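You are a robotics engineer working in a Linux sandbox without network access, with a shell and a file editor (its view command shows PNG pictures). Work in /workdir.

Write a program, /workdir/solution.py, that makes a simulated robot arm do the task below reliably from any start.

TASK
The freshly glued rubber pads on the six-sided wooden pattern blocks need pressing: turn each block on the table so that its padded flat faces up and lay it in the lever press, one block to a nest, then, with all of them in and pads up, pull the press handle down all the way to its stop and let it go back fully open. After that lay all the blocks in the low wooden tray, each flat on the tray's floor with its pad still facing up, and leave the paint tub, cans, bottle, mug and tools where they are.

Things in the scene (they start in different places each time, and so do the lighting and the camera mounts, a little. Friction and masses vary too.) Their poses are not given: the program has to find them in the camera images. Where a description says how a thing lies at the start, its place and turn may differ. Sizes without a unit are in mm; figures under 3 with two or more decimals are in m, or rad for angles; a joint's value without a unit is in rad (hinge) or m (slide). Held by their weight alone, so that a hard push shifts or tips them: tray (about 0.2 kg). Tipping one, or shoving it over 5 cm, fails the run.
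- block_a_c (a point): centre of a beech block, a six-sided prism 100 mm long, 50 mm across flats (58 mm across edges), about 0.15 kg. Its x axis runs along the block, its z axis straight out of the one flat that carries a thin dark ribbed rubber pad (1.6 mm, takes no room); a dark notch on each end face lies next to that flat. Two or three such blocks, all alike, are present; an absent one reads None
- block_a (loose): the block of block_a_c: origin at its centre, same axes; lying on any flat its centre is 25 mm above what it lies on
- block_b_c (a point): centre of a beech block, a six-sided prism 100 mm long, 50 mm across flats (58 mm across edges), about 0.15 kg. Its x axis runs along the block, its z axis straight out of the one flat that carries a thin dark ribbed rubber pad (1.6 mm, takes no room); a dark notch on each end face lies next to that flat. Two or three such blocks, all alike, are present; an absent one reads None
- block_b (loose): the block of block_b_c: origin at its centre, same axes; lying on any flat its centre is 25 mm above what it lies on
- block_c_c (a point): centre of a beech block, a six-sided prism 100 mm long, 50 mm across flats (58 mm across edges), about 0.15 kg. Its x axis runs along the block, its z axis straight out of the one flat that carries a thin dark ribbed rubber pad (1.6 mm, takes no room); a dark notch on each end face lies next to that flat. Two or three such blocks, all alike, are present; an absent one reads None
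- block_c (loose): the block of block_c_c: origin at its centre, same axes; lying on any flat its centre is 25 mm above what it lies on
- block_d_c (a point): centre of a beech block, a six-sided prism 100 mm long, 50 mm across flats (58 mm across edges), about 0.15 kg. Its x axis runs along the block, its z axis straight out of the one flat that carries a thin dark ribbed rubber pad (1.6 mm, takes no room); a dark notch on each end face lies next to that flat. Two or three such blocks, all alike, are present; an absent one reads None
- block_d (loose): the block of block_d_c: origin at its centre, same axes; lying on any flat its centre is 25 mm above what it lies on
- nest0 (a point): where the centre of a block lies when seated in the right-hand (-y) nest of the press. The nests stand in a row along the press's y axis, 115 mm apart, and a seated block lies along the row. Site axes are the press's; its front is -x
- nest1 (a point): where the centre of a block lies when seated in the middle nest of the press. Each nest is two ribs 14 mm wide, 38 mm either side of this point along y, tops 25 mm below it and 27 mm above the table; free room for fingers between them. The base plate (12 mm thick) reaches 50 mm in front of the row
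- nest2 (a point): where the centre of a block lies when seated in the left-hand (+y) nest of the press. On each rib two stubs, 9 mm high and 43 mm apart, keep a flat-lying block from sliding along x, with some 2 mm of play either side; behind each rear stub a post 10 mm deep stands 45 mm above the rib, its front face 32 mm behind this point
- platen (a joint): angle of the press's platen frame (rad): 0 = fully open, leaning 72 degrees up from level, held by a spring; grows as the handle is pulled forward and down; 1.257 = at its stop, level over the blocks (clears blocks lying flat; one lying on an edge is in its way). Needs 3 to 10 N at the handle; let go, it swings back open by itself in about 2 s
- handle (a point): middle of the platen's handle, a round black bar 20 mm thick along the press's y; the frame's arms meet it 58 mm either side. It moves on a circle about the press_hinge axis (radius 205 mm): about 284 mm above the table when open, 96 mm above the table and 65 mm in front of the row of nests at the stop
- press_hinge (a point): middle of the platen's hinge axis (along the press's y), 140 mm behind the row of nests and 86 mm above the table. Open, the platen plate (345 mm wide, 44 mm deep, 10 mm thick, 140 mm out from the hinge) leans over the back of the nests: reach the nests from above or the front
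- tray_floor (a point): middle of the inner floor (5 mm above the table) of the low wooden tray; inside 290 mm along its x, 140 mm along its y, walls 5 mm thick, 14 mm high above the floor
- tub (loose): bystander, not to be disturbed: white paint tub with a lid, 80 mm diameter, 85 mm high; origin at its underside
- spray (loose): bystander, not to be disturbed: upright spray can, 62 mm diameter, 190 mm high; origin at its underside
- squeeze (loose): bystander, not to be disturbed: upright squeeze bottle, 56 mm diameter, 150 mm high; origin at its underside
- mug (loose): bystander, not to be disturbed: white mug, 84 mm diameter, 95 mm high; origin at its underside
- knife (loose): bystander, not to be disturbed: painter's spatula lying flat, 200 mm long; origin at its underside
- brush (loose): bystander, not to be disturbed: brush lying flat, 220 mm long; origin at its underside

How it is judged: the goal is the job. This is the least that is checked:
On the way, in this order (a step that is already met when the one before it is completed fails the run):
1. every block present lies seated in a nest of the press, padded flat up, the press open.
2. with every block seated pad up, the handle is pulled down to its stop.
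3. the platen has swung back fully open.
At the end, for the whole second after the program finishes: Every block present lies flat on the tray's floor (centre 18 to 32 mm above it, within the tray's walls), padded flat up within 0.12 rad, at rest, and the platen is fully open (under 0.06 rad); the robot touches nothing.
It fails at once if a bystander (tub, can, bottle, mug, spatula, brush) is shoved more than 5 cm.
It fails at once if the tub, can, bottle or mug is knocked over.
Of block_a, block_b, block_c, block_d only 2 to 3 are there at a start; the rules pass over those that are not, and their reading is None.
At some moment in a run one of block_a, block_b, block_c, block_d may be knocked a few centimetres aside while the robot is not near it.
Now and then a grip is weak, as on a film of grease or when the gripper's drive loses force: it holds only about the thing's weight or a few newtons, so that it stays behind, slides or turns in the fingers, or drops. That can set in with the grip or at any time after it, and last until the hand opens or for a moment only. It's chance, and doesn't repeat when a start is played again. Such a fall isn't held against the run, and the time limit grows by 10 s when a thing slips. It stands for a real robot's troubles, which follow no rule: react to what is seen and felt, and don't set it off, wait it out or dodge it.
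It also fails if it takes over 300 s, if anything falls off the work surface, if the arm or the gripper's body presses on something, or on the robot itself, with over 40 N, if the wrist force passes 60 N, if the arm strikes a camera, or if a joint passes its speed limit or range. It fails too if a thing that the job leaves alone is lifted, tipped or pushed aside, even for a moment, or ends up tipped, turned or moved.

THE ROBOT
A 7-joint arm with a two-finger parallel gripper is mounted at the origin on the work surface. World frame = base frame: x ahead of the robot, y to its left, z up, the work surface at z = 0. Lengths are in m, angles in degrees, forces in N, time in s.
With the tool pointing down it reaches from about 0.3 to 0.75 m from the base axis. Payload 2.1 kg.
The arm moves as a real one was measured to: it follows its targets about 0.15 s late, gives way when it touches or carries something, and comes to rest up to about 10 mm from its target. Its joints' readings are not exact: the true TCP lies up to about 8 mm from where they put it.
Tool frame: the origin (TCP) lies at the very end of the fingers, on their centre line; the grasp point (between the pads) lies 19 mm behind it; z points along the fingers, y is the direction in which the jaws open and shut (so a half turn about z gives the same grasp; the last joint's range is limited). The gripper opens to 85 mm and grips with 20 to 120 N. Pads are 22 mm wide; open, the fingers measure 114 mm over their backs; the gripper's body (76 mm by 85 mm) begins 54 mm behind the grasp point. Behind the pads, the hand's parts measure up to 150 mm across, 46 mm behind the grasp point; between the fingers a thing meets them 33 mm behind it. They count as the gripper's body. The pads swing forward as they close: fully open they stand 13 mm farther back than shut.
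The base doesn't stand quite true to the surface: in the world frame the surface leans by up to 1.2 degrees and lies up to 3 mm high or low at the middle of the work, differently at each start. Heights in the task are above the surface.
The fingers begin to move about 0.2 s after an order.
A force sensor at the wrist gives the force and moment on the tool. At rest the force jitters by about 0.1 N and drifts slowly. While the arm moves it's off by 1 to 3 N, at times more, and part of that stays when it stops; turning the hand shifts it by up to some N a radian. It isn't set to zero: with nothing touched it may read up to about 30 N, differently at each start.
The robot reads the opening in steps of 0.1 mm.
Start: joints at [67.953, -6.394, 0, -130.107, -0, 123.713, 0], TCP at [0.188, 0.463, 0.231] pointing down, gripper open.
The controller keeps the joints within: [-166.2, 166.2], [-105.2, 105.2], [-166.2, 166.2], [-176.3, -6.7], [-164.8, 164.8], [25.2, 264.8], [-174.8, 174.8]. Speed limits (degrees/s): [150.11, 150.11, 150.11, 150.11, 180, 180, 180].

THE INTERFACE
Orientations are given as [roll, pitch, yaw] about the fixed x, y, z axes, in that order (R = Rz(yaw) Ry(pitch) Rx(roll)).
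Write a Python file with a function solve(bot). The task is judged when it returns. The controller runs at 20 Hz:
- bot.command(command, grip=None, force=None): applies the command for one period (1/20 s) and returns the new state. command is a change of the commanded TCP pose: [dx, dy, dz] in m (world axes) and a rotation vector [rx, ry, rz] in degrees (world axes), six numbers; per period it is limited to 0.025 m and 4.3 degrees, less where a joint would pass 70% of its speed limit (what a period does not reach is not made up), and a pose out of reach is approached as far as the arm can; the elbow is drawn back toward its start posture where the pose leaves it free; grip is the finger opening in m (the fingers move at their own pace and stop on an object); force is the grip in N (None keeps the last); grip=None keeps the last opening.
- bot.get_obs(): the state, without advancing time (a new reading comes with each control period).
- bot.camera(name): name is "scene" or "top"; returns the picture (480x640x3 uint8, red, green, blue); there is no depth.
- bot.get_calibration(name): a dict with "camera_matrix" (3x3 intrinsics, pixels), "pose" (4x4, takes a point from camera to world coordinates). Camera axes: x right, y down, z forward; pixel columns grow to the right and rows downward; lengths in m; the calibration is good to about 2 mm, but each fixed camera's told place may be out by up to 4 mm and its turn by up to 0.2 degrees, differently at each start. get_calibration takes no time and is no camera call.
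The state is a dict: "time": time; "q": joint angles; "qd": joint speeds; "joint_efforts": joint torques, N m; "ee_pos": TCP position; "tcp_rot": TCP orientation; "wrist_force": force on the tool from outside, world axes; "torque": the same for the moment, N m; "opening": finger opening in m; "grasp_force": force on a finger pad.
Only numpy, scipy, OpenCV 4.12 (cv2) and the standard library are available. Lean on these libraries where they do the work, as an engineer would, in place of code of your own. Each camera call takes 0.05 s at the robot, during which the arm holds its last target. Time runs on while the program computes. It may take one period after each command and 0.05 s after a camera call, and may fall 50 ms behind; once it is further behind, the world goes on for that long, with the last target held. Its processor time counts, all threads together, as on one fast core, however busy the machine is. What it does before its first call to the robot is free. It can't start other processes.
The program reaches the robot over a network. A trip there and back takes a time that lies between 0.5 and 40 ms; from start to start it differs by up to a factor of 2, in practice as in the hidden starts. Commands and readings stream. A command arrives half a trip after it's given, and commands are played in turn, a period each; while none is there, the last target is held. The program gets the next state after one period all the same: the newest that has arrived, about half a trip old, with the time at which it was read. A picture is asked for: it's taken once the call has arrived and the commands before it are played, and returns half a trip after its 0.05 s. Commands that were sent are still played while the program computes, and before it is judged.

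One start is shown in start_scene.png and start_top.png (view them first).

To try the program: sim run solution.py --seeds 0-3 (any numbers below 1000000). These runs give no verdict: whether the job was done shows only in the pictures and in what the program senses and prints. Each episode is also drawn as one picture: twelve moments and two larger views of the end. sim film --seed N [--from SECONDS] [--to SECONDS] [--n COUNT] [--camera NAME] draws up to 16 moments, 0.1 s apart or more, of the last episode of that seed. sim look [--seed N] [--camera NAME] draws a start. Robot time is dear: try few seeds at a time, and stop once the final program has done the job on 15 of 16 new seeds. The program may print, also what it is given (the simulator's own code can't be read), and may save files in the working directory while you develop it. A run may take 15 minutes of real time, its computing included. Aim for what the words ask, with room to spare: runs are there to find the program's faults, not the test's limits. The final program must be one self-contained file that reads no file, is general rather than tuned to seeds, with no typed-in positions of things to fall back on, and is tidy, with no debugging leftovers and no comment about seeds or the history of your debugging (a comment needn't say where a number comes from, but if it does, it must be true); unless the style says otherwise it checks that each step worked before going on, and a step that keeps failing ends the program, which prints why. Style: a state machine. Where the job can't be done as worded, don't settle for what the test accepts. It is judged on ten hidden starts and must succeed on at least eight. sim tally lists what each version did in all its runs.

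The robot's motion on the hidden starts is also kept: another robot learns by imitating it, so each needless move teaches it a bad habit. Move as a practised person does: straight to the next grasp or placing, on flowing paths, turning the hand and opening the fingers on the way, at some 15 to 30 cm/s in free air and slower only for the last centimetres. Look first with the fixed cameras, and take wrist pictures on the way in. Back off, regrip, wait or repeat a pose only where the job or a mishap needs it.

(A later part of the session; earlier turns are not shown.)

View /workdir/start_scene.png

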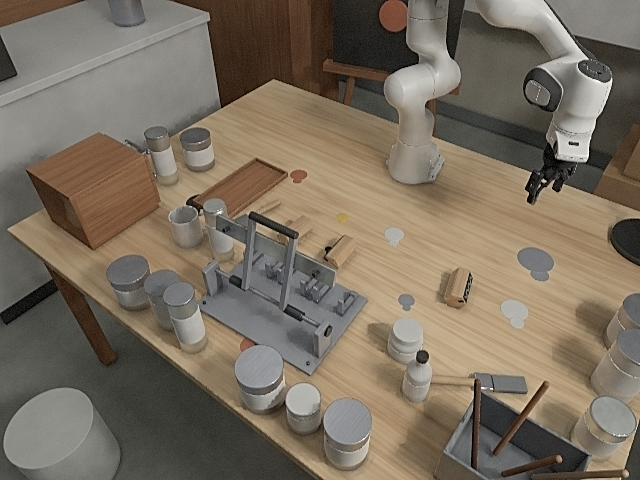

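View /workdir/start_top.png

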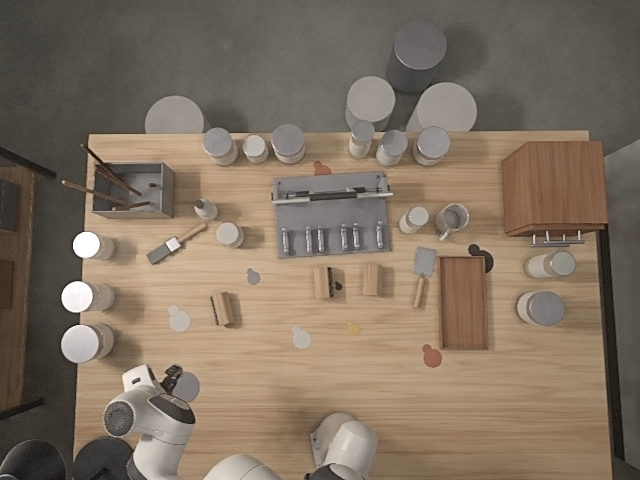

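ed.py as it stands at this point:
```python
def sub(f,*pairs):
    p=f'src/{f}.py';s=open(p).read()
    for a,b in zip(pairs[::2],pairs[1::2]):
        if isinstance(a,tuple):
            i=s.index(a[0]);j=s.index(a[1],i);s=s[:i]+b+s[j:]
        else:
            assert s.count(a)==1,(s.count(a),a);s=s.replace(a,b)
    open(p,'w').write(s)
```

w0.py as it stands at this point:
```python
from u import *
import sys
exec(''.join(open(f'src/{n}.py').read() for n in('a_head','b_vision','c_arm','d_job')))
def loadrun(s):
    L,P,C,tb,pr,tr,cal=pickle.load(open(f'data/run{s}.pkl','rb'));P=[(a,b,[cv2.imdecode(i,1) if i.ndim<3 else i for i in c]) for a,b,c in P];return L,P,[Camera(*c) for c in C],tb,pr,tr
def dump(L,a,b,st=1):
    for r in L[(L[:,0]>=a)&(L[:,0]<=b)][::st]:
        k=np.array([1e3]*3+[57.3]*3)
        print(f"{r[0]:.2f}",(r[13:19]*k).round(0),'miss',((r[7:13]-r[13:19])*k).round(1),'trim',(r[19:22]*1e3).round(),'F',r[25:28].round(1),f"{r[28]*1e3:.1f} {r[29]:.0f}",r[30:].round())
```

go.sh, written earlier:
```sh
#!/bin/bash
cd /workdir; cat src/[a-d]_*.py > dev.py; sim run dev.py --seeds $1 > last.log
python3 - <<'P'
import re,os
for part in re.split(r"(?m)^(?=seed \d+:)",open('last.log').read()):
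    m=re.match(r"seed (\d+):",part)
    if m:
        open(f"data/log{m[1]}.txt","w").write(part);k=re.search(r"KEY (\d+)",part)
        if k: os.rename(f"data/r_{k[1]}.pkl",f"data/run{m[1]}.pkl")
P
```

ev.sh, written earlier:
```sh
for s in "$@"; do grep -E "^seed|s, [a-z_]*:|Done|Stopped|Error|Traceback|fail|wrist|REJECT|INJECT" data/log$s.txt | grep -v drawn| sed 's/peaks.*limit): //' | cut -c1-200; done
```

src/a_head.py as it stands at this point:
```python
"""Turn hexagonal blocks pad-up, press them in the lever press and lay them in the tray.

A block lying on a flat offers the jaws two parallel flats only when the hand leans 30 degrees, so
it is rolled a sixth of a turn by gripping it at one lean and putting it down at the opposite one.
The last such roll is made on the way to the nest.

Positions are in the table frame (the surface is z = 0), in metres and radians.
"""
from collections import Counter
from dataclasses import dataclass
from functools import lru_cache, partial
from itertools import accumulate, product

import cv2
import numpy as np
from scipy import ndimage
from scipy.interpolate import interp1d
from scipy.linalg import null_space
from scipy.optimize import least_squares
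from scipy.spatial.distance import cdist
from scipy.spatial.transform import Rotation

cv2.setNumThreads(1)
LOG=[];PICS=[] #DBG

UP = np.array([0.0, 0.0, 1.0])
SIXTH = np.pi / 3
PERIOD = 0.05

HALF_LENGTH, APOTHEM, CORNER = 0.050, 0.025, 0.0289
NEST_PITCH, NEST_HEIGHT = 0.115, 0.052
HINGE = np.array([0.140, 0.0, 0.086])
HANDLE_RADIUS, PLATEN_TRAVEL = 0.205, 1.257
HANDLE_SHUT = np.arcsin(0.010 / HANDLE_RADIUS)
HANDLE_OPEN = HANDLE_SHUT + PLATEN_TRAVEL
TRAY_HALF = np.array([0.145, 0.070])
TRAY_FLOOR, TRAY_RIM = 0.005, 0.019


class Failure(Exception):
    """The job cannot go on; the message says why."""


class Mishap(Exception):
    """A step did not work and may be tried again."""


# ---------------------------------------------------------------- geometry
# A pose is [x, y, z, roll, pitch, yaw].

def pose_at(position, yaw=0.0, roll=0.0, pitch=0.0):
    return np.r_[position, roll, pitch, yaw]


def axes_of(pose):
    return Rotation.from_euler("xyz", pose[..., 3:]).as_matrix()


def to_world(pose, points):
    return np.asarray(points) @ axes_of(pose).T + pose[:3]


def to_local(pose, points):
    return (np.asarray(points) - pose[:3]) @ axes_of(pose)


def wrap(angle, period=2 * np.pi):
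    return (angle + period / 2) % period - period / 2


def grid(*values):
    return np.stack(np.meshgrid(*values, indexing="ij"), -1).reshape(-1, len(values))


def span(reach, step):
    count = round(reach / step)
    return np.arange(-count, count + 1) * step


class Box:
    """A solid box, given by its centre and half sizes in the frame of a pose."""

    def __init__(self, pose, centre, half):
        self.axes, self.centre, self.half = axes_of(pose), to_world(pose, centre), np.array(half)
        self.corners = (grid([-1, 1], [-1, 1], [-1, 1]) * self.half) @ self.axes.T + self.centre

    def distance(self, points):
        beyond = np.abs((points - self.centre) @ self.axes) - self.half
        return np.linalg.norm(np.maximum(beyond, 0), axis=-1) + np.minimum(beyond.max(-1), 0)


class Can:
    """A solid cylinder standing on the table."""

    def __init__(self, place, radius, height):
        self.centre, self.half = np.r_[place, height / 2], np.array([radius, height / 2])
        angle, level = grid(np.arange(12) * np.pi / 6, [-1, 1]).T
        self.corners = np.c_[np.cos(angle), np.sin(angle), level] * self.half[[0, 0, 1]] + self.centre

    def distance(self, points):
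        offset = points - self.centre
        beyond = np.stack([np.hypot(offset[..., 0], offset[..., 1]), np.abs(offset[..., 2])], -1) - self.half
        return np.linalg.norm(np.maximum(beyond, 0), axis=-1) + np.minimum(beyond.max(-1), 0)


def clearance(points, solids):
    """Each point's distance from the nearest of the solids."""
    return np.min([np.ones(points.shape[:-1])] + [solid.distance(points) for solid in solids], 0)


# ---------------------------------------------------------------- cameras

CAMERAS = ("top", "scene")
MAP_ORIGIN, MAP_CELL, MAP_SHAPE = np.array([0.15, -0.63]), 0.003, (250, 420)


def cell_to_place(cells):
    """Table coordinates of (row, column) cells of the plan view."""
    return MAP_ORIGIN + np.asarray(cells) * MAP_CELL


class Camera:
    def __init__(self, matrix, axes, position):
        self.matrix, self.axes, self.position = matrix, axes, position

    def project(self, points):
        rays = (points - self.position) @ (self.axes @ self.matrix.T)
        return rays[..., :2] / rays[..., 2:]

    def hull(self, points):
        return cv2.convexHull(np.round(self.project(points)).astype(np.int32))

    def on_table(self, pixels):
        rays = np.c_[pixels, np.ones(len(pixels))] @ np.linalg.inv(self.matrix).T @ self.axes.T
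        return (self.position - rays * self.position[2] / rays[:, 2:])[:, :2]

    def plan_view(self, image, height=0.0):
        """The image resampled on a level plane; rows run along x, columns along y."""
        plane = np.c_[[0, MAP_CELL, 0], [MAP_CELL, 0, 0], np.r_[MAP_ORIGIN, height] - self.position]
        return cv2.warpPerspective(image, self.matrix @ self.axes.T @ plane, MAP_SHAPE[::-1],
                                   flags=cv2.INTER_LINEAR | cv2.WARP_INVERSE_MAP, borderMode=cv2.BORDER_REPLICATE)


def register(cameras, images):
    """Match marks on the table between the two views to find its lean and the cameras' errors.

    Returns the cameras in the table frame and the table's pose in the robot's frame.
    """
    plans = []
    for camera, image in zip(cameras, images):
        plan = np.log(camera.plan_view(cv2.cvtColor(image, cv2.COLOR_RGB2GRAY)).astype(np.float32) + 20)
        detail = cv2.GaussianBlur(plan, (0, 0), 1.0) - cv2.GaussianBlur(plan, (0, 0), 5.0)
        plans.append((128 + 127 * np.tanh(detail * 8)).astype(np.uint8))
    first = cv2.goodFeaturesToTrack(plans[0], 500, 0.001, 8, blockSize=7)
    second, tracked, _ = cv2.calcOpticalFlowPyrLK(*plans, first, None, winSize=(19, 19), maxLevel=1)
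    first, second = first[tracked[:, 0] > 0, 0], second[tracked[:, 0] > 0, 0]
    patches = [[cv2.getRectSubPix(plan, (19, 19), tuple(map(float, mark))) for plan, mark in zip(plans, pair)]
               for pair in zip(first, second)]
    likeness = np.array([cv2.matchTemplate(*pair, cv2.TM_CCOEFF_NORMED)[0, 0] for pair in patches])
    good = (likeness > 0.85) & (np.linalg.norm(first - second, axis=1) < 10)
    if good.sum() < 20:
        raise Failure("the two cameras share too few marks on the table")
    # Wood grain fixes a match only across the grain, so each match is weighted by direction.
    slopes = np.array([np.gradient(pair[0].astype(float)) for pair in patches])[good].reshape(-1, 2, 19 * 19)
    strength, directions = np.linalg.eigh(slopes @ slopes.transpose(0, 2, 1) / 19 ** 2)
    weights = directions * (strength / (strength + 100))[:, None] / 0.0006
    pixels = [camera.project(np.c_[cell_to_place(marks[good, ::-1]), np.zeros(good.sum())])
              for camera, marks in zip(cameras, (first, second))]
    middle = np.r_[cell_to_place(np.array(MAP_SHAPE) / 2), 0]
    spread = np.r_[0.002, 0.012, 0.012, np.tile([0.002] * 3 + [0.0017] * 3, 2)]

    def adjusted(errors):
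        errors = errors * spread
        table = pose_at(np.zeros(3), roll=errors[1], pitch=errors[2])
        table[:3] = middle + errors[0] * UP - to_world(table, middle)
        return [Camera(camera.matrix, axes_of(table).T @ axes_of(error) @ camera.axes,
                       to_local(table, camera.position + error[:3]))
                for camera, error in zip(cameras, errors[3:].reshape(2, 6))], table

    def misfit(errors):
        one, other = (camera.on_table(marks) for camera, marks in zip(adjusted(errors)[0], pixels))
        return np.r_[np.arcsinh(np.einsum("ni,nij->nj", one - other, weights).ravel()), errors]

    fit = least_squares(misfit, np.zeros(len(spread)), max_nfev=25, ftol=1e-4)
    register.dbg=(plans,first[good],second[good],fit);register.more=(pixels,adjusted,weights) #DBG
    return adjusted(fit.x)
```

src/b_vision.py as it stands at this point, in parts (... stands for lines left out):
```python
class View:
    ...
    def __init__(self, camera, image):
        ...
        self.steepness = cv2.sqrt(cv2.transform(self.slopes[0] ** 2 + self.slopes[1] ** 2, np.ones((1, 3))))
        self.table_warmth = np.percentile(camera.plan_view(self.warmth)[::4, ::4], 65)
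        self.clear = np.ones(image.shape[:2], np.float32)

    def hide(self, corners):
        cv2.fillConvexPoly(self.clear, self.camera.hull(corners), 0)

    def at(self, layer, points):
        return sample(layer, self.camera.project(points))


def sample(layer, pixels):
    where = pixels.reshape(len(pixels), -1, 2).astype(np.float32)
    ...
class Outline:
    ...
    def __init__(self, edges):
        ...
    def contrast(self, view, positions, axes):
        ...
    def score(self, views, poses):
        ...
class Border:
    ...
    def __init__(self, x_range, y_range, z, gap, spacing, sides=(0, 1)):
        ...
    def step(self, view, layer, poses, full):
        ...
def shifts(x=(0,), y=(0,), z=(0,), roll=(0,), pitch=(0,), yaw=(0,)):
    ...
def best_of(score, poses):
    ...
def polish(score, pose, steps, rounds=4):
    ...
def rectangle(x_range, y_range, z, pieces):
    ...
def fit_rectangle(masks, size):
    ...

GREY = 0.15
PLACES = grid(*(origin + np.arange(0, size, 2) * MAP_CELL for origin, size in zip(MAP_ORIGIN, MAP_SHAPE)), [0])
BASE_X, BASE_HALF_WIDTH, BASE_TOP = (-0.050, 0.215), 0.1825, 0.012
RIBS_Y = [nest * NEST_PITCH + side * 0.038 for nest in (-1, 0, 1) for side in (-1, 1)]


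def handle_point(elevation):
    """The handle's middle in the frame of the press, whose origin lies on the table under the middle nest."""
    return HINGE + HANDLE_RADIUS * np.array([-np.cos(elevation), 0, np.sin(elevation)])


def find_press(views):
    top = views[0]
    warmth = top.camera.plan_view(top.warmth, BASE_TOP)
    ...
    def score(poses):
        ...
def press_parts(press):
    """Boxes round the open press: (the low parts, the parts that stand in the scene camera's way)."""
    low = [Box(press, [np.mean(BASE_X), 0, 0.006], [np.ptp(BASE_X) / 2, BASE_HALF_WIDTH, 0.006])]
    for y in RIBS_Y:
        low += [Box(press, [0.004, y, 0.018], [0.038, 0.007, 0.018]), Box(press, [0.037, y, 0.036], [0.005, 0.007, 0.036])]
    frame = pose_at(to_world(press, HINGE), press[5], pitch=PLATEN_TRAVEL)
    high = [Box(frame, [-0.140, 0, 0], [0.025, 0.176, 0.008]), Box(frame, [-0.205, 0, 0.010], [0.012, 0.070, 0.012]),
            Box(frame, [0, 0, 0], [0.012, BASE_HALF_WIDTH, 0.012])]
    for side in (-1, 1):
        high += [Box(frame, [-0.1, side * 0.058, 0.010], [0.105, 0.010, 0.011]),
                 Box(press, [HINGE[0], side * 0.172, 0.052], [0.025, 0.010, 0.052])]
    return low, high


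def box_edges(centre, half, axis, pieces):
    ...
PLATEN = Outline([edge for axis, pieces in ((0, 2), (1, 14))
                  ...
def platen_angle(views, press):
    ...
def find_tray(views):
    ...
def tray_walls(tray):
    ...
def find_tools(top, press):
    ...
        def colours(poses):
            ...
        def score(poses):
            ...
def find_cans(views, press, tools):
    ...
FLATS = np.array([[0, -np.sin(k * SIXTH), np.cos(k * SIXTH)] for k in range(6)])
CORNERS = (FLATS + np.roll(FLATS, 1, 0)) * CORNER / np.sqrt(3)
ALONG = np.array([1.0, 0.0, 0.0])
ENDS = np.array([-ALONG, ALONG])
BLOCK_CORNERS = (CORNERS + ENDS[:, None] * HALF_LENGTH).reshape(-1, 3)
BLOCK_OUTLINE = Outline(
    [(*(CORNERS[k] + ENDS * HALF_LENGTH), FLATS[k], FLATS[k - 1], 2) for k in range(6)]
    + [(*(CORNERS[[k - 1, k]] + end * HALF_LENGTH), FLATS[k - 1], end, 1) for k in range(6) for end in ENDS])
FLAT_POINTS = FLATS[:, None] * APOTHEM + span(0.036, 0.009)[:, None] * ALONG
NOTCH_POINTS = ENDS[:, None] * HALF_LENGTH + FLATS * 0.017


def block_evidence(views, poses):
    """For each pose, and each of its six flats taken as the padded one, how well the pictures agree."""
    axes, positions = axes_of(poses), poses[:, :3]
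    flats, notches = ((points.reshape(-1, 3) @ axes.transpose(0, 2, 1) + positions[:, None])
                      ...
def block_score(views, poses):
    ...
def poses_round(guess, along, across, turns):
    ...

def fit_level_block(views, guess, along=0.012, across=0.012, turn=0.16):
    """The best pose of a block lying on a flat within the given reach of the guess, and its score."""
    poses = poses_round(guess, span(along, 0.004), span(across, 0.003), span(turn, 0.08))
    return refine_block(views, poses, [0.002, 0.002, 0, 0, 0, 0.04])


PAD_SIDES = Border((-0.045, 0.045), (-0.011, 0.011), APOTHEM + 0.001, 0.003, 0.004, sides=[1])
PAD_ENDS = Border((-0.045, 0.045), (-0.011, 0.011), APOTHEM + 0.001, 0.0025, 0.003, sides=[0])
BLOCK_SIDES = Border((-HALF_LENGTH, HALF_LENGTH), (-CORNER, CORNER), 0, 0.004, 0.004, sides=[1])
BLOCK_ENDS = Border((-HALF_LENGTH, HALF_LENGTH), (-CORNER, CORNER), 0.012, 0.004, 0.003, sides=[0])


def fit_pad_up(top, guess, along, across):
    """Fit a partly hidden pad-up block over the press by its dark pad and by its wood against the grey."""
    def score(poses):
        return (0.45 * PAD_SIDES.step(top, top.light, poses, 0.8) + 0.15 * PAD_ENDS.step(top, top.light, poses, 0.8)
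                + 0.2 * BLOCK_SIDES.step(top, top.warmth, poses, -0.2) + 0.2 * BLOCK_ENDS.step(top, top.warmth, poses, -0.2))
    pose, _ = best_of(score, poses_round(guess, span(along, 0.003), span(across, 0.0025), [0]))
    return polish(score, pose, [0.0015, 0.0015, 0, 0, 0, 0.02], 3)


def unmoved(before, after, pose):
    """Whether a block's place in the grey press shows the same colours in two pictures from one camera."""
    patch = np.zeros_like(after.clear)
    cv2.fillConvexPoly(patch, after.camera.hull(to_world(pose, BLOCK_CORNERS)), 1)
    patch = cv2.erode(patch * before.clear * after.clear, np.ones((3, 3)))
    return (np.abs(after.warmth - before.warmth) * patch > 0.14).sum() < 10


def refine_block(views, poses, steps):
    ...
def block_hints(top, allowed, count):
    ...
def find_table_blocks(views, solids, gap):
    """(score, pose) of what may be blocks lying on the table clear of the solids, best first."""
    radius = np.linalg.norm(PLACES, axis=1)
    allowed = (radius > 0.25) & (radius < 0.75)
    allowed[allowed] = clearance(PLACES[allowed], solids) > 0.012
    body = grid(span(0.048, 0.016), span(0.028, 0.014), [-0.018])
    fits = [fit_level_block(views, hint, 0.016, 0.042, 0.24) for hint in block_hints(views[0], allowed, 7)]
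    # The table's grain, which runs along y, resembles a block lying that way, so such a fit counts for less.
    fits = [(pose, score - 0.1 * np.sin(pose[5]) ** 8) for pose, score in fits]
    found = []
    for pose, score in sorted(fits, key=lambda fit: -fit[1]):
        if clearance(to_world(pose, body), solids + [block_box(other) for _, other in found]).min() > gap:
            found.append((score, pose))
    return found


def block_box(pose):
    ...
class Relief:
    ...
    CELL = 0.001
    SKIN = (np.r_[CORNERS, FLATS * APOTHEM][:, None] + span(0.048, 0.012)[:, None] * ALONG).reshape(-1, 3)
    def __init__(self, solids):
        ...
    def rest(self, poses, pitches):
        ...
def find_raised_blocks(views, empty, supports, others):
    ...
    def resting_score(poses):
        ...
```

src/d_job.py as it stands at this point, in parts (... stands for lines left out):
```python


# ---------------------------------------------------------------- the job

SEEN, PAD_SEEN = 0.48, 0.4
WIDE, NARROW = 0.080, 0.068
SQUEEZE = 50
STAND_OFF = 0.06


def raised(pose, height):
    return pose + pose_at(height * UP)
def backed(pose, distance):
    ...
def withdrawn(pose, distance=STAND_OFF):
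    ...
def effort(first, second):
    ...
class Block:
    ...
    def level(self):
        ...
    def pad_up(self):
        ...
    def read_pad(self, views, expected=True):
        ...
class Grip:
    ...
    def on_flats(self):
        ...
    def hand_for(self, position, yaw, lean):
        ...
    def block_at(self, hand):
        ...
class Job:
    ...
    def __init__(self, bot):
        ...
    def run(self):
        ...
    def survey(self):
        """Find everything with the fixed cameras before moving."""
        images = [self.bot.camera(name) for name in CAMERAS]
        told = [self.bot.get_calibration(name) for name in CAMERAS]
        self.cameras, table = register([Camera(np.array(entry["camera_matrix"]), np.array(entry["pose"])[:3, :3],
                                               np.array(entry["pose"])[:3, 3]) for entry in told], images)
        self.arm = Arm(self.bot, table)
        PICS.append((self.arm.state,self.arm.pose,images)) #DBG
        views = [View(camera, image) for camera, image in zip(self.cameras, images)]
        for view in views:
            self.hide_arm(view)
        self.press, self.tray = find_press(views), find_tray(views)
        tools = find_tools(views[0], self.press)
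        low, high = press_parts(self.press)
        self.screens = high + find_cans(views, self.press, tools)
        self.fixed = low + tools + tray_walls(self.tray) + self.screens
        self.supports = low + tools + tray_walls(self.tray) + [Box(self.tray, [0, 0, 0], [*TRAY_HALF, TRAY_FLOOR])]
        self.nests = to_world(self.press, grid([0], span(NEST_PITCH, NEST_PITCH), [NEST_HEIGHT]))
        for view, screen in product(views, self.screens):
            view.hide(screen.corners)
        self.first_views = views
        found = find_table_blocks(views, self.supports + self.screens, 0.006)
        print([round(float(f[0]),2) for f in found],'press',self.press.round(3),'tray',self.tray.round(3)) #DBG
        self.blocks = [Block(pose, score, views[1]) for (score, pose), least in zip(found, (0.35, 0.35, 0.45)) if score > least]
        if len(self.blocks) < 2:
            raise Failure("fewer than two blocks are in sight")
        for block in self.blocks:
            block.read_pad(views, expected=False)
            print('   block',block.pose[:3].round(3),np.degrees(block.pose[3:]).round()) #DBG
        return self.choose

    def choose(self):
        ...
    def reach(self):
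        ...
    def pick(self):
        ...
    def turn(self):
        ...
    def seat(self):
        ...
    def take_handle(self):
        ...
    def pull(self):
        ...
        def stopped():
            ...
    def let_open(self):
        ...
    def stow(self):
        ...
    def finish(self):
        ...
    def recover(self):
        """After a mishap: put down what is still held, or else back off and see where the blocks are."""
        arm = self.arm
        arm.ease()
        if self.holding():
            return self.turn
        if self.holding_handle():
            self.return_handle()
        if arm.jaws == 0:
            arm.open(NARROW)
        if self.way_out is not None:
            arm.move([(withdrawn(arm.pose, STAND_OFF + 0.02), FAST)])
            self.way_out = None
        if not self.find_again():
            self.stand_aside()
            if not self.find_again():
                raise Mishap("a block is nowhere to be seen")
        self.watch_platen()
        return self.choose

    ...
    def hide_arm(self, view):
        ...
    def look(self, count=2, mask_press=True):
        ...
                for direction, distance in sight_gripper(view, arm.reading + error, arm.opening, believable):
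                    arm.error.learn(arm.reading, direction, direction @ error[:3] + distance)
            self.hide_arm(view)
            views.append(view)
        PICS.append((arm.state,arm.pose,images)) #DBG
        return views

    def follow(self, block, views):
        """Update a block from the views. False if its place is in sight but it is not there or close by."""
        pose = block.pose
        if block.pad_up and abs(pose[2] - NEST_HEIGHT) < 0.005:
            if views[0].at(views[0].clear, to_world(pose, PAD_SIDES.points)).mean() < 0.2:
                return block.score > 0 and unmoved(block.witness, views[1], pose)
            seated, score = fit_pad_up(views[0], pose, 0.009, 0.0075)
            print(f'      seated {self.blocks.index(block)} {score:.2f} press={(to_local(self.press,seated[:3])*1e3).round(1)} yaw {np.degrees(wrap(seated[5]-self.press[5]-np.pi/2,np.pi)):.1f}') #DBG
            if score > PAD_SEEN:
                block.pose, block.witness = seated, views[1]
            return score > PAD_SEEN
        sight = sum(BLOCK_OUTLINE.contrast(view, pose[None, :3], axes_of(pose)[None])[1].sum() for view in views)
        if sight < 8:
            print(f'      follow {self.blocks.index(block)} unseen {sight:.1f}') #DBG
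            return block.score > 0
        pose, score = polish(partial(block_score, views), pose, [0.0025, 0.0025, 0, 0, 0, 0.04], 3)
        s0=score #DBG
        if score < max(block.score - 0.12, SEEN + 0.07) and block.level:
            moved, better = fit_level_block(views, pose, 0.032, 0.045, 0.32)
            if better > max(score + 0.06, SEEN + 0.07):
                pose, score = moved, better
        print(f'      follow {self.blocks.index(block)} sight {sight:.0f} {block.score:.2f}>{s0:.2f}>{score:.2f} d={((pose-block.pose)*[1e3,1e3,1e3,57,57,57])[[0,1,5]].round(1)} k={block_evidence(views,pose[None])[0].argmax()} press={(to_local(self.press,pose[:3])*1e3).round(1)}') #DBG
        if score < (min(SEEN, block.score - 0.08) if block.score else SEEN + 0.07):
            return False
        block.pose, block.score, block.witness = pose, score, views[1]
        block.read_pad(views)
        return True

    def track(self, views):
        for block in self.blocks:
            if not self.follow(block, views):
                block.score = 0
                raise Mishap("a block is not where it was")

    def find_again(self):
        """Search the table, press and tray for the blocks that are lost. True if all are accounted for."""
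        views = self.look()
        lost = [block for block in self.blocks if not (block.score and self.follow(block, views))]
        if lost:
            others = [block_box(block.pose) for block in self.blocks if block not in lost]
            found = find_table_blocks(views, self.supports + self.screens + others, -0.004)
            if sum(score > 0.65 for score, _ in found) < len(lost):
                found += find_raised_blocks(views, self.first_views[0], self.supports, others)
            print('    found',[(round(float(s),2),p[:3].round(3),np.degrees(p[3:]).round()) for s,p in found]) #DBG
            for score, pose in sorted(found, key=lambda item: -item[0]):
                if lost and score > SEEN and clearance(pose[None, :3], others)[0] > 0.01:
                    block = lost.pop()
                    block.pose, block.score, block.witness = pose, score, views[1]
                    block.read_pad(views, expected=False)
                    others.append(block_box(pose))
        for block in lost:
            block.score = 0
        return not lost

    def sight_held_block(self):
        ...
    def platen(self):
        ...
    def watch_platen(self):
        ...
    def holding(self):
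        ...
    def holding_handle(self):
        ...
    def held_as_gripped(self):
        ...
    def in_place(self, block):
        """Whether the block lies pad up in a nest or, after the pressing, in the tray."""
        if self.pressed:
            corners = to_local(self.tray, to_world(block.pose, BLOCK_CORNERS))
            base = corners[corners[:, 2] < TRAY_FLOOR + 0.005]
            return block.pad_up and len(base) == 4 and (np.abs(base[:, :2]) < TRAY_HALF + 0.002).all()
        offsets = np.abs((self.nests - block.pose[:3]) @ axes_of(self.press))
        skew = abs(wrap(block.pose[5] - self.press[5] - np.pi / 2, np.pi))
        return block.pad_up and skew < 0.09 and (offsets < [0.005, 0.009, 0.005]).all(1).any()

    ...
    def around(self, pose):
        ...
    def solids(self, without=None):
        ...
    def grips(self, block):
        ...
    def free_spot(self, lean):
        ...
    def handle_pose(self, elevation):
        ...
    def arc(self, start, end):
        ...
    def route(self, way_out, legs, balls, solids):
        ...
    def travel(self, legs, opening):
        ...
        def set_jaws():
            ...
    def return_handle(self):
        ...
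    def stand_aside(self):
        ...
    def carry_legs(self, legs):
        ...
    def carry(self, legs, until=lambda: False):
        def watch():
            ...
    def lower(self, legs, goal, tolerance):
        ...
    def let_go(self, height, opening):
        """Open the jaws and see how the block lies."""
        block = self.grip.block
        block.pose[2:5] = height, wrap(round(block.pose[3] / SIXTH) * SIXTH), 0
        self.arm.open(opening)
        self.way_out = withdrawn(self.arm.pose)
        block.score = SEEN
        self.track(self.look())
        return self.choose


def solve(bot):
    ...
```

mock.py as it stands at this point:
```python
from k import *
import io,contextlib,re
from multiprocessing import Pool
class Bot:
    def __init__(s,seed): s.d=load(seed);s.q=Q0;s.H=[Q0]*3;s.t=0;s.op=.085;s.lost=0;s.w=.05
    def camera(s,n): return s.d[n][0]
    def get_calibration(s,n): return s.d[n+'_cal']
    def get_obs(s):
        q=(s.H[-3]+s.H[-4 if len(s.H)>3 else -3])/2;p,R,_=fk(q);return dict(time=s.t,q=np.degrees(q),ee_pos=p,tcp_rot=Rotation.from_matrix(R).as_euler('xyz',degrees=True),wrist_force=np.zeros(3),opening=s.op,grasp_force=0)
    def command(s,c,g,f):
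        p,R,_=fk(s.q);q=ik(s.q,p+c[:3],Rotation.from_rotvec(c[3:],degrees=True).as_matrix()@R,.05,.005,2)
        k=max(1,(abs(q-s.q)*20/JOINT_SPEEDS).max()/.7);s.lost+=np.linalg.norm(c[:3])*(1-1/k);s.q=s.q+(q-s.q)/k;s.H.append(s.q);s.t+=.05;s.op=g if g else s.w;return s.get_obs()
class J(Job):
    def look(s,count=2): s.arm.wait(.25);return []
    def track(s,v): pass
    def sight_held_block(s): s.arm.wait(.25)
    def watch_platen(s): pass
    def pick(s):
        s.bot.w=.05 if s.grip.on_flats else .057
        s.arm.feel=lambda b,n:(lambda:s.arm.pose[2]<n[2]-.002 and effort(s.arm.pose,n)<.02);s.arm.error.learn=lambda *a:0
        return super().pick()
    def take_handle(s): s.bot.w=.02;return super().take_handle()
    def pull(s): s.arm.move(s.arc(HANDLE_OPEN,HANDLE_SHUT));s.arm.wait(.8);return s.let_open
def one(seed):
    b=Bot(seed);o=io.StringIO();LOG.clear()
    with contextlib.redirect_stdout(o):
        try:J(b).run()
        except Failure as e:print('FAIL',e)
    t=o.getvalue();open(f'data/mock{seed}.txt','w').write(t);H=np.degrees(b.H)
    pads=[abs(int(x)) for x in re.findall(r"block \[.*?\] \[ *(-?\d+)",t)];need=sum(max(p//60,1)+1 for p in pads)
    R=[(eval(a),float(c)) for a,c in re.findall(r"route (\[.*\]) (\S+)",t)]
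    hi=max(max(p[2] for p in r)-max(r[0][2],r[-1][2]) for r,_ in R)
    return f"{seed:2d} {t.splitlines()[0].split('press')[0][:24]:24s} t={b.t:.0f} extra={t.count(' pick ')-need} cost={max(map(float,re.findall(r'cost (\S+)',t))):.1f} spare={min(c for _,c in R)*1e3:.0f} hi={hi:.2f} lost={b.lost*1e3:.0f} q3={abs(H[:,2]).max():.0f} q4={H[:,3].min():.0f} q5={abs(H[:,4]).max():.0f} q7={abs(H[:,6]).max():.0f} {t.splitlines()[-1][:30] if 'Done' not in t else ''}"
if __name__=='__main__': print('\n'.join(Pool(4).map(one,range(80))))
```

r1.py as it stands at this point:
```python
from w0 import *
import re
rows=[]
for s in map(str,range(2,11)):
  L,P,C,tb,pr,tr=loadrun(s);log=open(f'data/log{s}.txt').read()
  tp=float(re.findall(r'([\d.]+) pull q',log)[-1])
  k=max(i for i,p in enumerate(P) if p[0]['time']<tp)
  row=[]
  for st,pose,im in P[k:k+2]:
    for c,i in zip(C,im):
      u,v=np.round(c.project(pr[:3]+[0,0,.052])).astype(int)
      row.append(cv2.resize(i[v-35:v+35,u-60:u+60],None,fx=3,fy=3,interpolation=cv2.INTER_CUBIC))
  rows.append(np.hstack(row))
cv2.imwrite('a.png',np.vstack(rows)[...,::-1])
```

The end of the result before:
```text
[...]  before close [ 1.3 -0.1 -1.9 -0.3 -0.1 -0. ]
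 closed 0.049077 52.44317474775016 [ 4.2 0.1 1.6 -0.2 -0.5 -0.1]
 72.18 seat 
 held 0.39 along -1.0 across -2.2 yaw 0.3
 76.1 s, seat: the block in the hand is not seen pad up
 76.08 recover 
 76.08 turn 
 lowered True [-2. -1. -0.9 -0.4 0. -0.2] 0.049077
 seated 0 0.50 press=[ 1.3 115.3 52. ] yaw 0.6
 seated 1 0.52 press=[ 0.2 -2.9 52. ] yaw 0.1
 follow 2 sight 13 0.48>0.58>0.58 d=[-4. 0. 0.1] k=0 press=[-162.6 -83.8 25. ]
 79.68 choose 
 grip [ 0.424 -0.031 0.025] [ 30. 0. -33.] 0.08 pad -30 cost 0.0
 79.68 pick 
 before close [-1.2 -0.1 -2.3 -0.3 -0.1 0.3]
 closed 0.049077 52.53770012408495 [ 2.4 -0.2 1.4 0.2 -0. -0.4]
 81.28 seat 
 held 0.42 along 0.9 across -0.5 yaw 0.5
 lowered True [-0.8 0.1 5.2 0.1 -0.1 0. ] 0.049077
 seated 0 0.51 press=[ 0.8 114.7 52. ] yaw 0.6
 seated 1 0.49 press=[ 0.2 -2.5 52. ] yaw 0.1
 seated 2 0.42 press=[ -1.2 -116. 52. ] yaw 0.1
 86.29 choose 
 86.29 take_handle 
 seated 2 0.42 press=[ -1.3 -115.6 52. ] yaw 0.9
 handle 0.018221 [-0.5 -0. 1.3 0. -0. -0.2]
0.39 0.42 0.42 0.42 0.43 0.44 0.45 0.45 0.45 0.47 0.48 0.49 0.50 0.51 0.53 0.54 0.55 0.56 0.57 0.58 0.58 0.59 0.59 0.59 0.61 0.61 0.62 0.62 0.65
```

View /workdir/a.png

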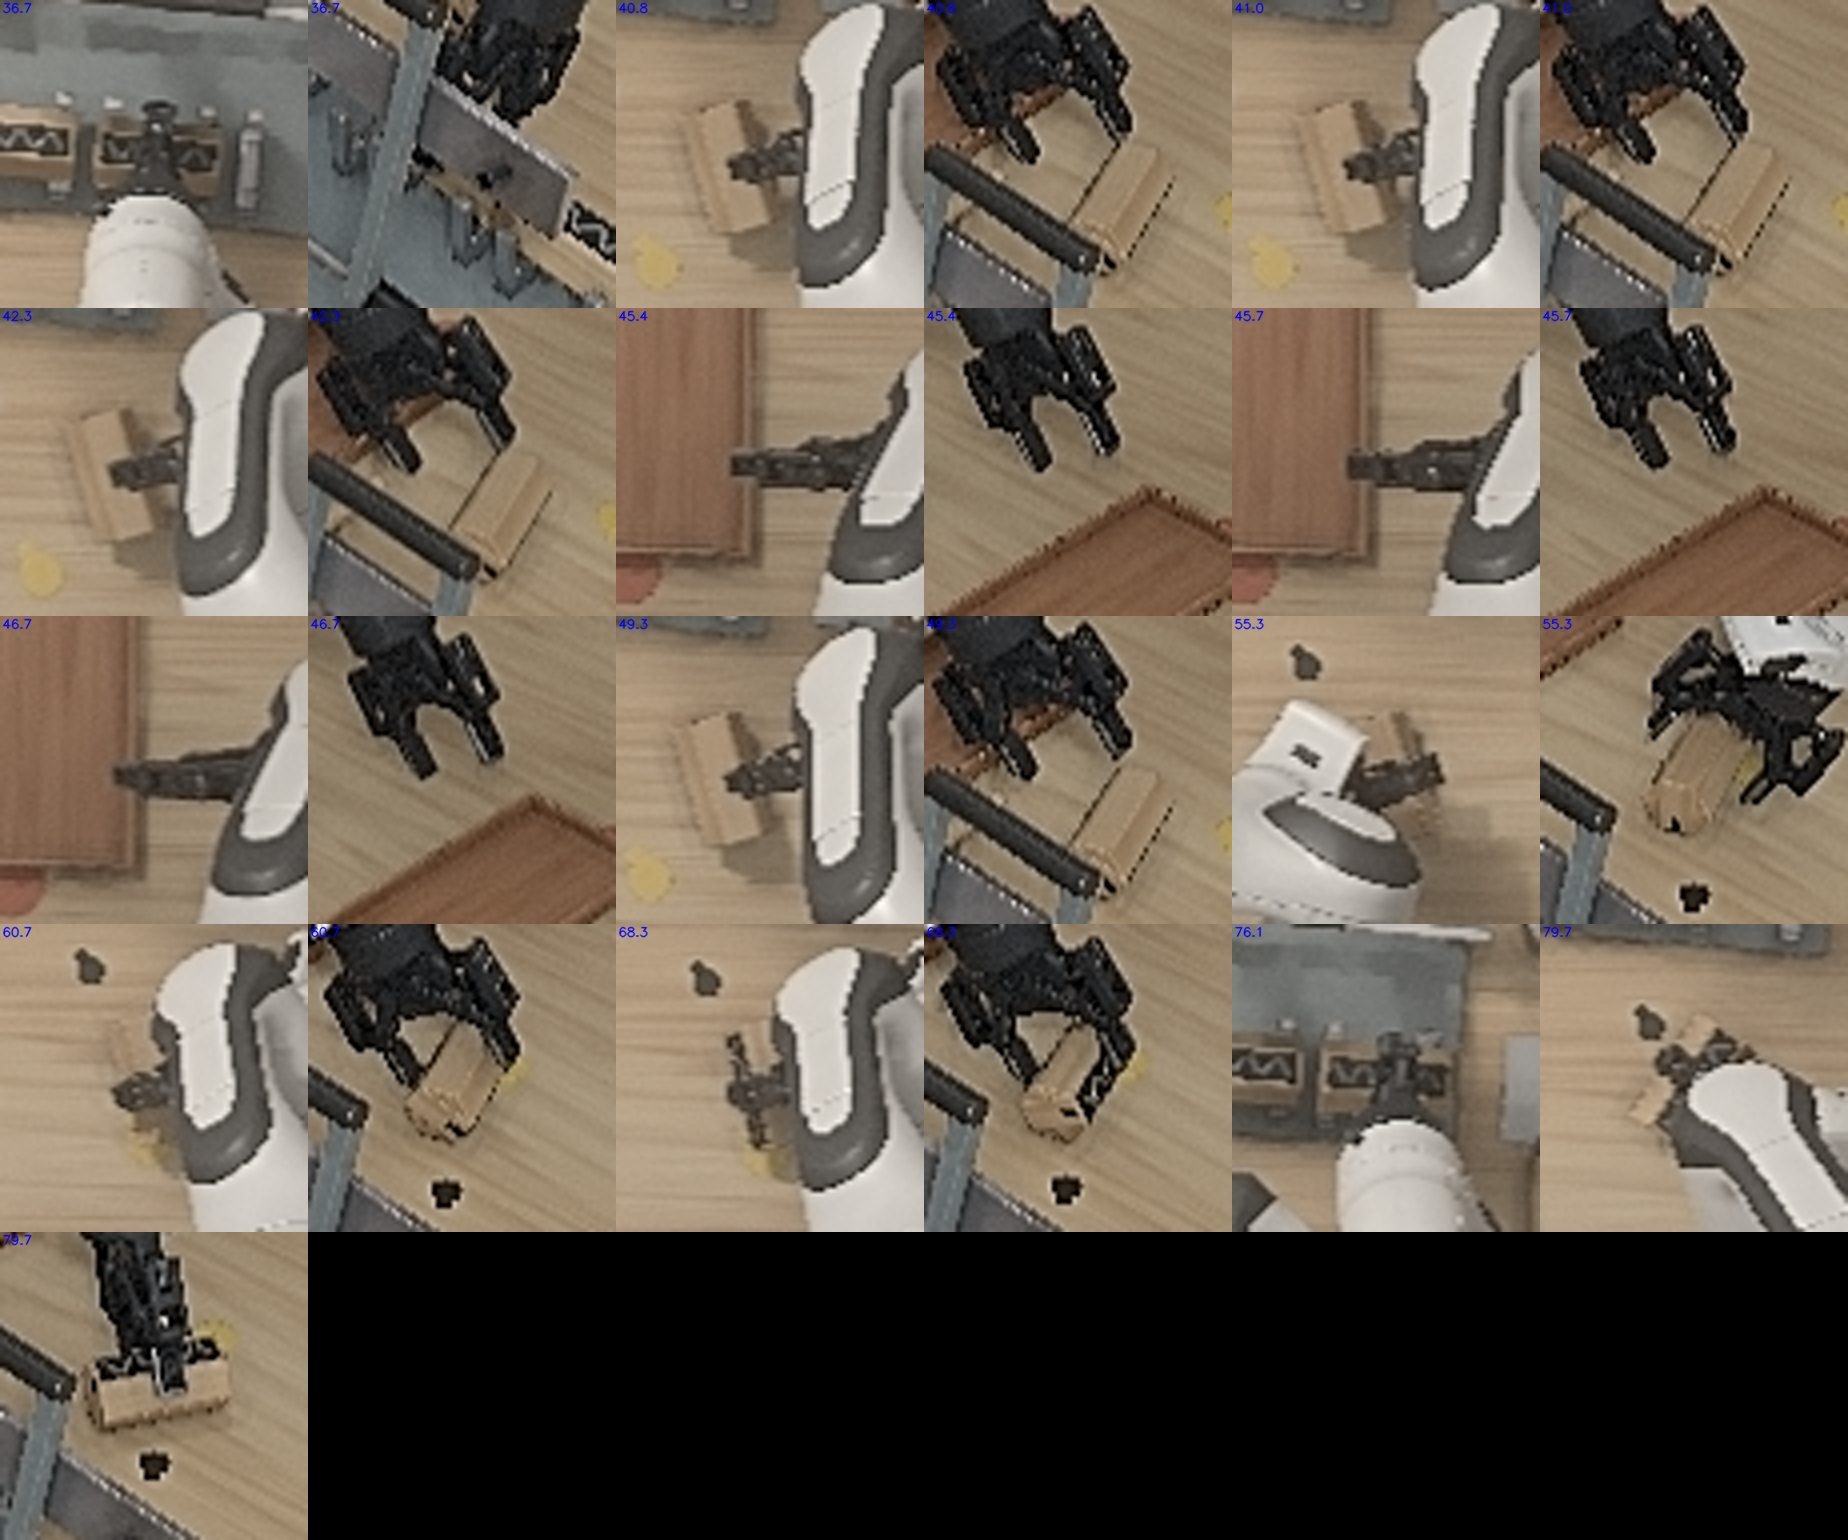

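```bash
cd /workdir; python3 - <<'E'
from ed import sub
sub('a_head','from dataclasses','from copy import copy\nfrom dataclasses')
sub('b_vision','''        low += [Box(press, [0.004, y, 0.018], [0.038, 0.007, 0.018]), Box(press, [0.037, y, 0.036], [0.005, 0.007, 0.036])]
''','''        low += [Box(press, [(front + back) / 2, y, top / 2], [(back - front) / 2, 0.007, top / 2])
                for front, back, top in RIB_PARTS]
''','''

def handle_point(''','''# Front, back and top of a rib, of its two stubs and of its post.
RIB_PARTS = [(-0.032, 0.032, 0.027), (-0.033, -0.0215, 0.036), (0.0215, 0.032, 0.036), (0.032, 0.042, 0.072)]


def handle_point(''',
'''    def at(self, layer''','''    def masked_like(self, other):
        view = copy(self)
        view.clear = self.clear * other.clear
        return view

    def at(self, layer''',
'''def unmoved(''','''def fit_seated(top, nest):
    """The pose of the block that lies pad up on both ribs of the nest, or None."""
    pose, score = fit_pad_up(top, nest, 0.03, 0.0075)
    along, across, _ = np.abs(to_local(nest, pose[:3]))
    print(f'      seated y{nest[1]:.2f} {score:.2f} {(to_local(nest,pose[:3])*1e3).round(1)[:2]} yaw {np.degrees(pose[5]-nest[5]):.1f}') #DBG
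    return pose if score > PAD_SEEN and along < 0.018 and across < 0.005 and abs(pose[5] - nest[5]) < 0.08 else None


def unmoved(''','''PAD_SIDES = ''','''SEEN, CLEARLY_SEEN, PAD_SEEN = 0.39, 0.55, 0.33
PAD_SIDES = ''','[0.0015, 0.0015, 0, 0, 0, 0.02], 3)','[0.0015, 0.0015, 0, 0, 0, 0.045], 4)')
sub('d_job','SEEN, PAD_SEEN = 0.48, 0.4\n','',
'''        for block in self.blocks:
            block.read_pad(views, expected=False)
''','''        self.start_places = [block.pose[:3].copy() for block in self.blocks]
        for block in self.blocks:
            block.read_pad(views, expected=False)
''',
'''        if not self.find_again():
            self.stand_aside()
            if not self.find_again():''','''        if not self.find_again(CLEARLY_SEEN):
            self.stand_aside()
            if not self.find_again(SEEN):''',
('    def follow(','    def track('),'''    def is_block(self, views, pose, score):
        """Tell a block from scenery that resembles one: the scenery fitted as well in the first pictures."""
        if cdist([pose[:3]], self.start_places).min() < HALF_LENGTH:
            return score > SEEN
        first = [old.masked_like(new) for old, new in zip(self.first_views, views)]
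        return score > max(SEEN, block_score(first, pose[None])[0] + 0.15)

    def nest_pose(self, place, yaw):
        """The pose of a block in the nest nearest the place, the way round that is nearest the yaw."""
        return pose_at(self.nests[cdist([place], self.nests).argmin()], yaw + wrap(self.press[5] + np.pi / 2 - yaw, np.pi))

    def follow(self, block, views):
        """Update a block from the views. False if its place is in sight but it is not there or close by."""
        pose, nest = block.pose, self.nest_pose(block.pose[:3], block.pose[5])
        if block.pad_up and effort(pose, nest) < 0.025:
            if views[0].at(views[0].clear, to_world(pose, PAD_SIDES.points)).mean() < 0.3:
                return unmoved(block.witness, views[1], pose)
            seated = fit_seated(views[0], nest)
            if seated is not None:
                block.pose, block.witness = seated, views[1]
            return seated is not None
        sight = sum(BLOCK_OUTLINE.contrast(view, pose[None, :3], axes_of(pose)[None])[1].sum() for view in views)
        if sight < 9:
            print(f'      follow {self.blocks.index(block)} unseen {sight:.1f}') #DBG
            return True
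        pose, score = polish(partial(block_score, views), pose, [0.0025, 0.0025, 0, 0, 0, 0.04], 3)
        s0=score #DBG
        if score < max(block.score - 0.12, CLEARLY_SEEN) and block.level:
            moved, better = fit_level_block(views, pose, 0.032, 0.045, 0.32)
            if better > score + 0.07 and self.is_block(views, moved, better):
                pose, score = moved, better
        print(f'      follow {self.blocks.index(block)} sight {sight:.0f} {block.score:.2f}>{s0:.2f}>{score:.2f} d={((pose-block.pose)*[1e3,1e3,1e3,57,57,57])[[0,1,5]].round(1)} k={block_evidence(views,pose[None])[0].argmax()} press={(to_local(self.press,pose[:3])*1e3).round(1)}') #DBG
        if score < np.clip(block.score - 0.22, SEEN - 0.05, CLEARLY_SEEN - 0.07):
            return False
        block.pose, block.score, block.witness = pose, score, views[1]
        block.read_pad(views)
        return True

''',
('    def find_again(','    def sight_held_block('),'''    def candidates(self, views, lost, others):
        """Batches of (score, pose) for the lost blocks, from the likeliest places to the least likely."""
        fits = [fit_seated(views[0], self.nest_pose(nest, 0)) for nest in self.nests[clearance(self.nests, others) > 0.03]]
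        yield [(0.7, pose) for pose in fits if pose is not None]
        fits = [fit_level_block(views, pose_at([*block.pose[:2], APOTHEM], block.pose[5]), 0.032, 0.045, 0.32) for block in lost]
        yield (find_table_blocks(views, self.supports + self.screens + others, -0.004)
               + [(score, pose) for pose, score in fits if clearance(to_world(pose, FOOTPRINT), self.supports).min() > 0])
        yield find_raised_blocks(views, self.first_views[0], self.supports, others)

    def find_again(self, least):
        """Search the press, table and tray for the blocks that are lost. True if all are accounted for."""
        views = self.look()
        lost = [block for block in self.blocks if not (block.score and self.follow(block, views))]
        others, found = [block_box(block.pose) for block in self.blocks if block not in lost], []
        for batch in self.candidates(views, lost, others) if lost else []:
            print('    found',[(round(float(s),2),int(self.is_block(views,p,s)),p[:3].round(3),np.degrees(p[3:]).round()) for s,p in batch if s>.33]) #DBG
            found += [(score, pose) for score, pose in batch if score > least and self.is_block(views, pose, score)]
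            if len(lost) == 1 and any(score > 0.65 for score, _ in found):
                break
        for score, pose in sorted(found, key=lambda item: -item[0]):
            if lost and clearance(pose[None, :3], others)[0] > 0.01:
                block = lost.pop()
                block.pose, block.score, block.witness = pose, score, views[1]
                block.read_pad(views, expected=False)
                others.append(block_box(pose))
        for block in lost:
            block.score = 0
        return not lost

''',
'''        block.score = SEEN
        self.track(self.look())''','''        views = self.look()
        block.score, block.witness = CLEARLY_SEEN + 0.05, views[1]
        self.track(views)''',
'''        offsets = np.abs((self.nests - block.pose[:3]) @ axes_of(self.press))
        skew = abs(wrap(block.pose[5] - self.press[5] - np.pi / 2, np.pi))
        return block.pad_up and skew < 0.09 and (offsets < [0.005, 0.009, 0.005]).all(1).any()''',
'''        nest = self.nest_pose(block.pose[:3], block.pose[5])
        offset = np.r_[to_local(nest, block.pose[:3]), block.pose[5] - nest[5]]
        return block.pad_up and (np.abs(offset) < [0.009, 0.005, 0.005, 0.09]).all()''',
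'PICS[:50]','PICS[:70]')
sub('b_vision','''    body = grid(span(0.048, 0.016), span(0.028, 0.014), [-0.018])
''','','to_world(pose, body)','to_world(pose, FOOTPRINT)','NOTCH_POINTS = ','FOOTPRINT = grid(span(0.048, 0.016), span(0.028, 0.014), [-0.018])\nNOTCH_POINTS = ')
E
cat > r5.py <<'E'
from w0 import *
import re
res={}
for s in map(str,range(2,19)):
  L,P,C,tb,pr,tr=loadrun(s);v=View(C[0],P[0][2][0])
  for m in re.findall(r'   block \[(.*?)\] \[(.*?)\]',open(f'data/log{s}.txt').read()):
    p=np.r_[[float(x) for x in m[0].split()],np.radians([float(x) for x in m[1].split()])];k=abs(round(p[3]/SIXTH));p[3]=0
    o=[]
    for ac in(.005,.02):
      ps=poses_round(p,span(.01,.002),span(ac,.001),[0]);o.append(round(float((0.45 * PAD_SIDES.step(v, v.light, ps, 0.8) + 0.15 * PAD_ENDS.step(v, v.light, ps, 0.8)).max()),2))
    res.setdefault(k,[]).append(tuple(o))
for k in res: print(k,sorted(res[k]))
E
python3 r5.py
```

```text
1 [(-0.06, 0.15), (-0.06, 0.16), (-0.06, 0.17), (-0.05, 0.13), (-0.05, 0.15), (-0.05, 0.15), (-0.05, 0.16), (-0.05, 0.17), (-0.04, 0.14), (-0.03, 0.13), (-0.03, 0.15), (-0.03, 0.16), (-0.02, 0.14), (-0.02, 0.21), (-0.01, 0.2), (0.01, 0.1), (0.01, 0.23), (0.02, 0.16), (0.03, 0.22), (0.04, 0.17), (0.05, 0.2)]
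2 [(-0.01, 0.03), (-0.01, 0.05), (0.0, 0.02), (-0.0, 0.03), (-0.0, 0.04), (0.01, 0.04), (0.01, 0.04), (0.01, 0.08), (0.02, 0.06), (0.03, 0.08), (0.04, 0.04)]
3 [(-0.02, 0.03), (-0.0, 0.01), (0.0, 0.04), (0.0, 0.06), (0.01, 0.03), (0.01, 0.05), (0.01, 0.06), (0.02, 0.02), (0.02, 0.03), (0.02, 0.04), (0.04, 0.08)]
```

```bash
cd /workdir; sed -i 's/0.39, 0.55, 0.33/0.39, 0.55, 0.34/' src/b_vision.py
cat > inject.py <<'E'

# dev only: let go of the block briefly in mid-carry, to exercise the recovery
_carry=Job.carry
def carry(self,legs,until=lambda:False):
    if not hasattr(self,'rng'):
        self.rng=np.random.default_rng(int(self.press[0]*1e7));self.left=2
    far=np.linalg.norm((legs[-1][0]-self.arm.pose)[:3])>.1
    if self.left and far and self.rng.random()<.4:
        self.left-=1;n=[int(self.rng.integers(2,65))];cmd=self.bot.command;w=self.arm.opening+.005;arm=self.arm;bot=self.bot
        class B:
            def command(s,c,g,f):
                n[0]-=1
                if n[0]==0: print('INJECT',arm.state['time'],arm.pose[:3].round(3))
                return cmd(c,w if -8<n[0]<=0 and g==0 else g,f)
        arm.bot=B()
    return _carry(self,legs,until)
Job.carry=carry
E
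sed -i 's/cat src\/\[a-d\]_\*.py >/cat src\/[a-d]_*.py $2 >/' go.sh; ./go.sh 17; bash ev.sh 17; ./go.sh 19-23 inject.py; bash ev.sh {19..23}
```

```text
seed 17: ran (139.57 s, 3.19 s of it while the program computed)
  {'wrist_N': 21.77, 'joint_speed': 0.52}
    60.7 s, take_handle: a block is not where it was
          REJECT [-0.00859583 -0.01309214  0.01520244]
    Done: 3 blocks pressed and lying pad up in the tray.
seed 19: ran (89.33 s, 2.98 s of it while the program computed)
  {'wrist_N': 23.65, 'joint_speed': 0.5}
    INJECT 43.5667 [ 0.591 -0.405  0.032]
    INJECT 52.575 [0.582 0.02  0.093]
    53.3 s, stow: the block slipped out of the fingers
          REJECT [-0.01360847 -0.00629112  0.0157847 ]
          REJECT [-0.0148669  -0.0136389   0.02170289]
          REJECT [-0.01485212 -0.01362533  0.02168131]
    Done: 2 blocks pressed and lying pad up in the tray.
seed 20: ran (147.16 s, 6.69 s of it while the program computed)
  {'wrist_N': 33.25, 'joint_speed': 0.53}
    INJECT 14.975 [0.577 0.176 0.102]
    15.7 s, seat: the block slipped out of the fingers
    23.4 s, pick: the fingers did not get down round the block
    27.9 s, pick: the fingers did not get down round the block
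    33.4 s, pick: the jaws closed to -0 mm instead of on a block
    39.5 s, pick: the jaws closed to 0 mm instead of on a block
    INJECT 64.05 [ 0.559 -0.039  0.098]
    64.8 s, seat: the block slipped out of the fingers
    102.1 s, turn: the hand ran into something
          REJECT [-0.0151276  -0.01291682  0.01999129]
    Done: 2 blocks pressed and lying pad up in the tray.
seed 21: ran (80.94 s, 3.56 s of it while the program computed)
  {'wrist_N': 21.17, 'joint_speed': 0.51}
    INJECT 33.3 [ 0.601 -0.06   0.104]
    34.0 s, seat: the block slipped out of the fingers
    47.9 s, pick: the jaws closed to 38 mm instead of on a block
    54.2 s, pick: the jaws closed to 40 mm instead of on a block
    60.4 s, pick: the jaws closed to 39 mm instead of on a block
    66.7 s, pick: the jaws closed to 39 mm instead of on a block
    72.9 s, pick: the jaws closed to 41 mm instead of on a block
    79.1 s, pick: the jaws closed to 40 mm instead of on a block
    Stopped: pick keeps failing: the jaws closed to 40 mm instead of on a block
seed 22: ran (142.31 s, 6.35 s of it while the program computed)
  {'wrist_N': 23.53, 'joint_speed': 0.55}
    INJECT 51.2583 [0.424 0.284 0.134]
    52.0 s, seat: the block slipped out of the fingers
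    INJECT 67.8167 [ 0.588 -0.072  0.131]
    68.5 s, seat: the block slipped out of the fingers
    Done: 3 blocks pressed and lying pad up in the tray.
seed 23: ran (68.18 s, 1.83 s of it while the program computed)
  {'wrist_N': 22.88, 'joint_speed': 0.47}
    INJECT 6.2 [0.393 0.264 0.028]
    6.9 s, seat: the block slipped out of the fingers
    Done: 2 blocks pressed and lying pad up in the tray.
```

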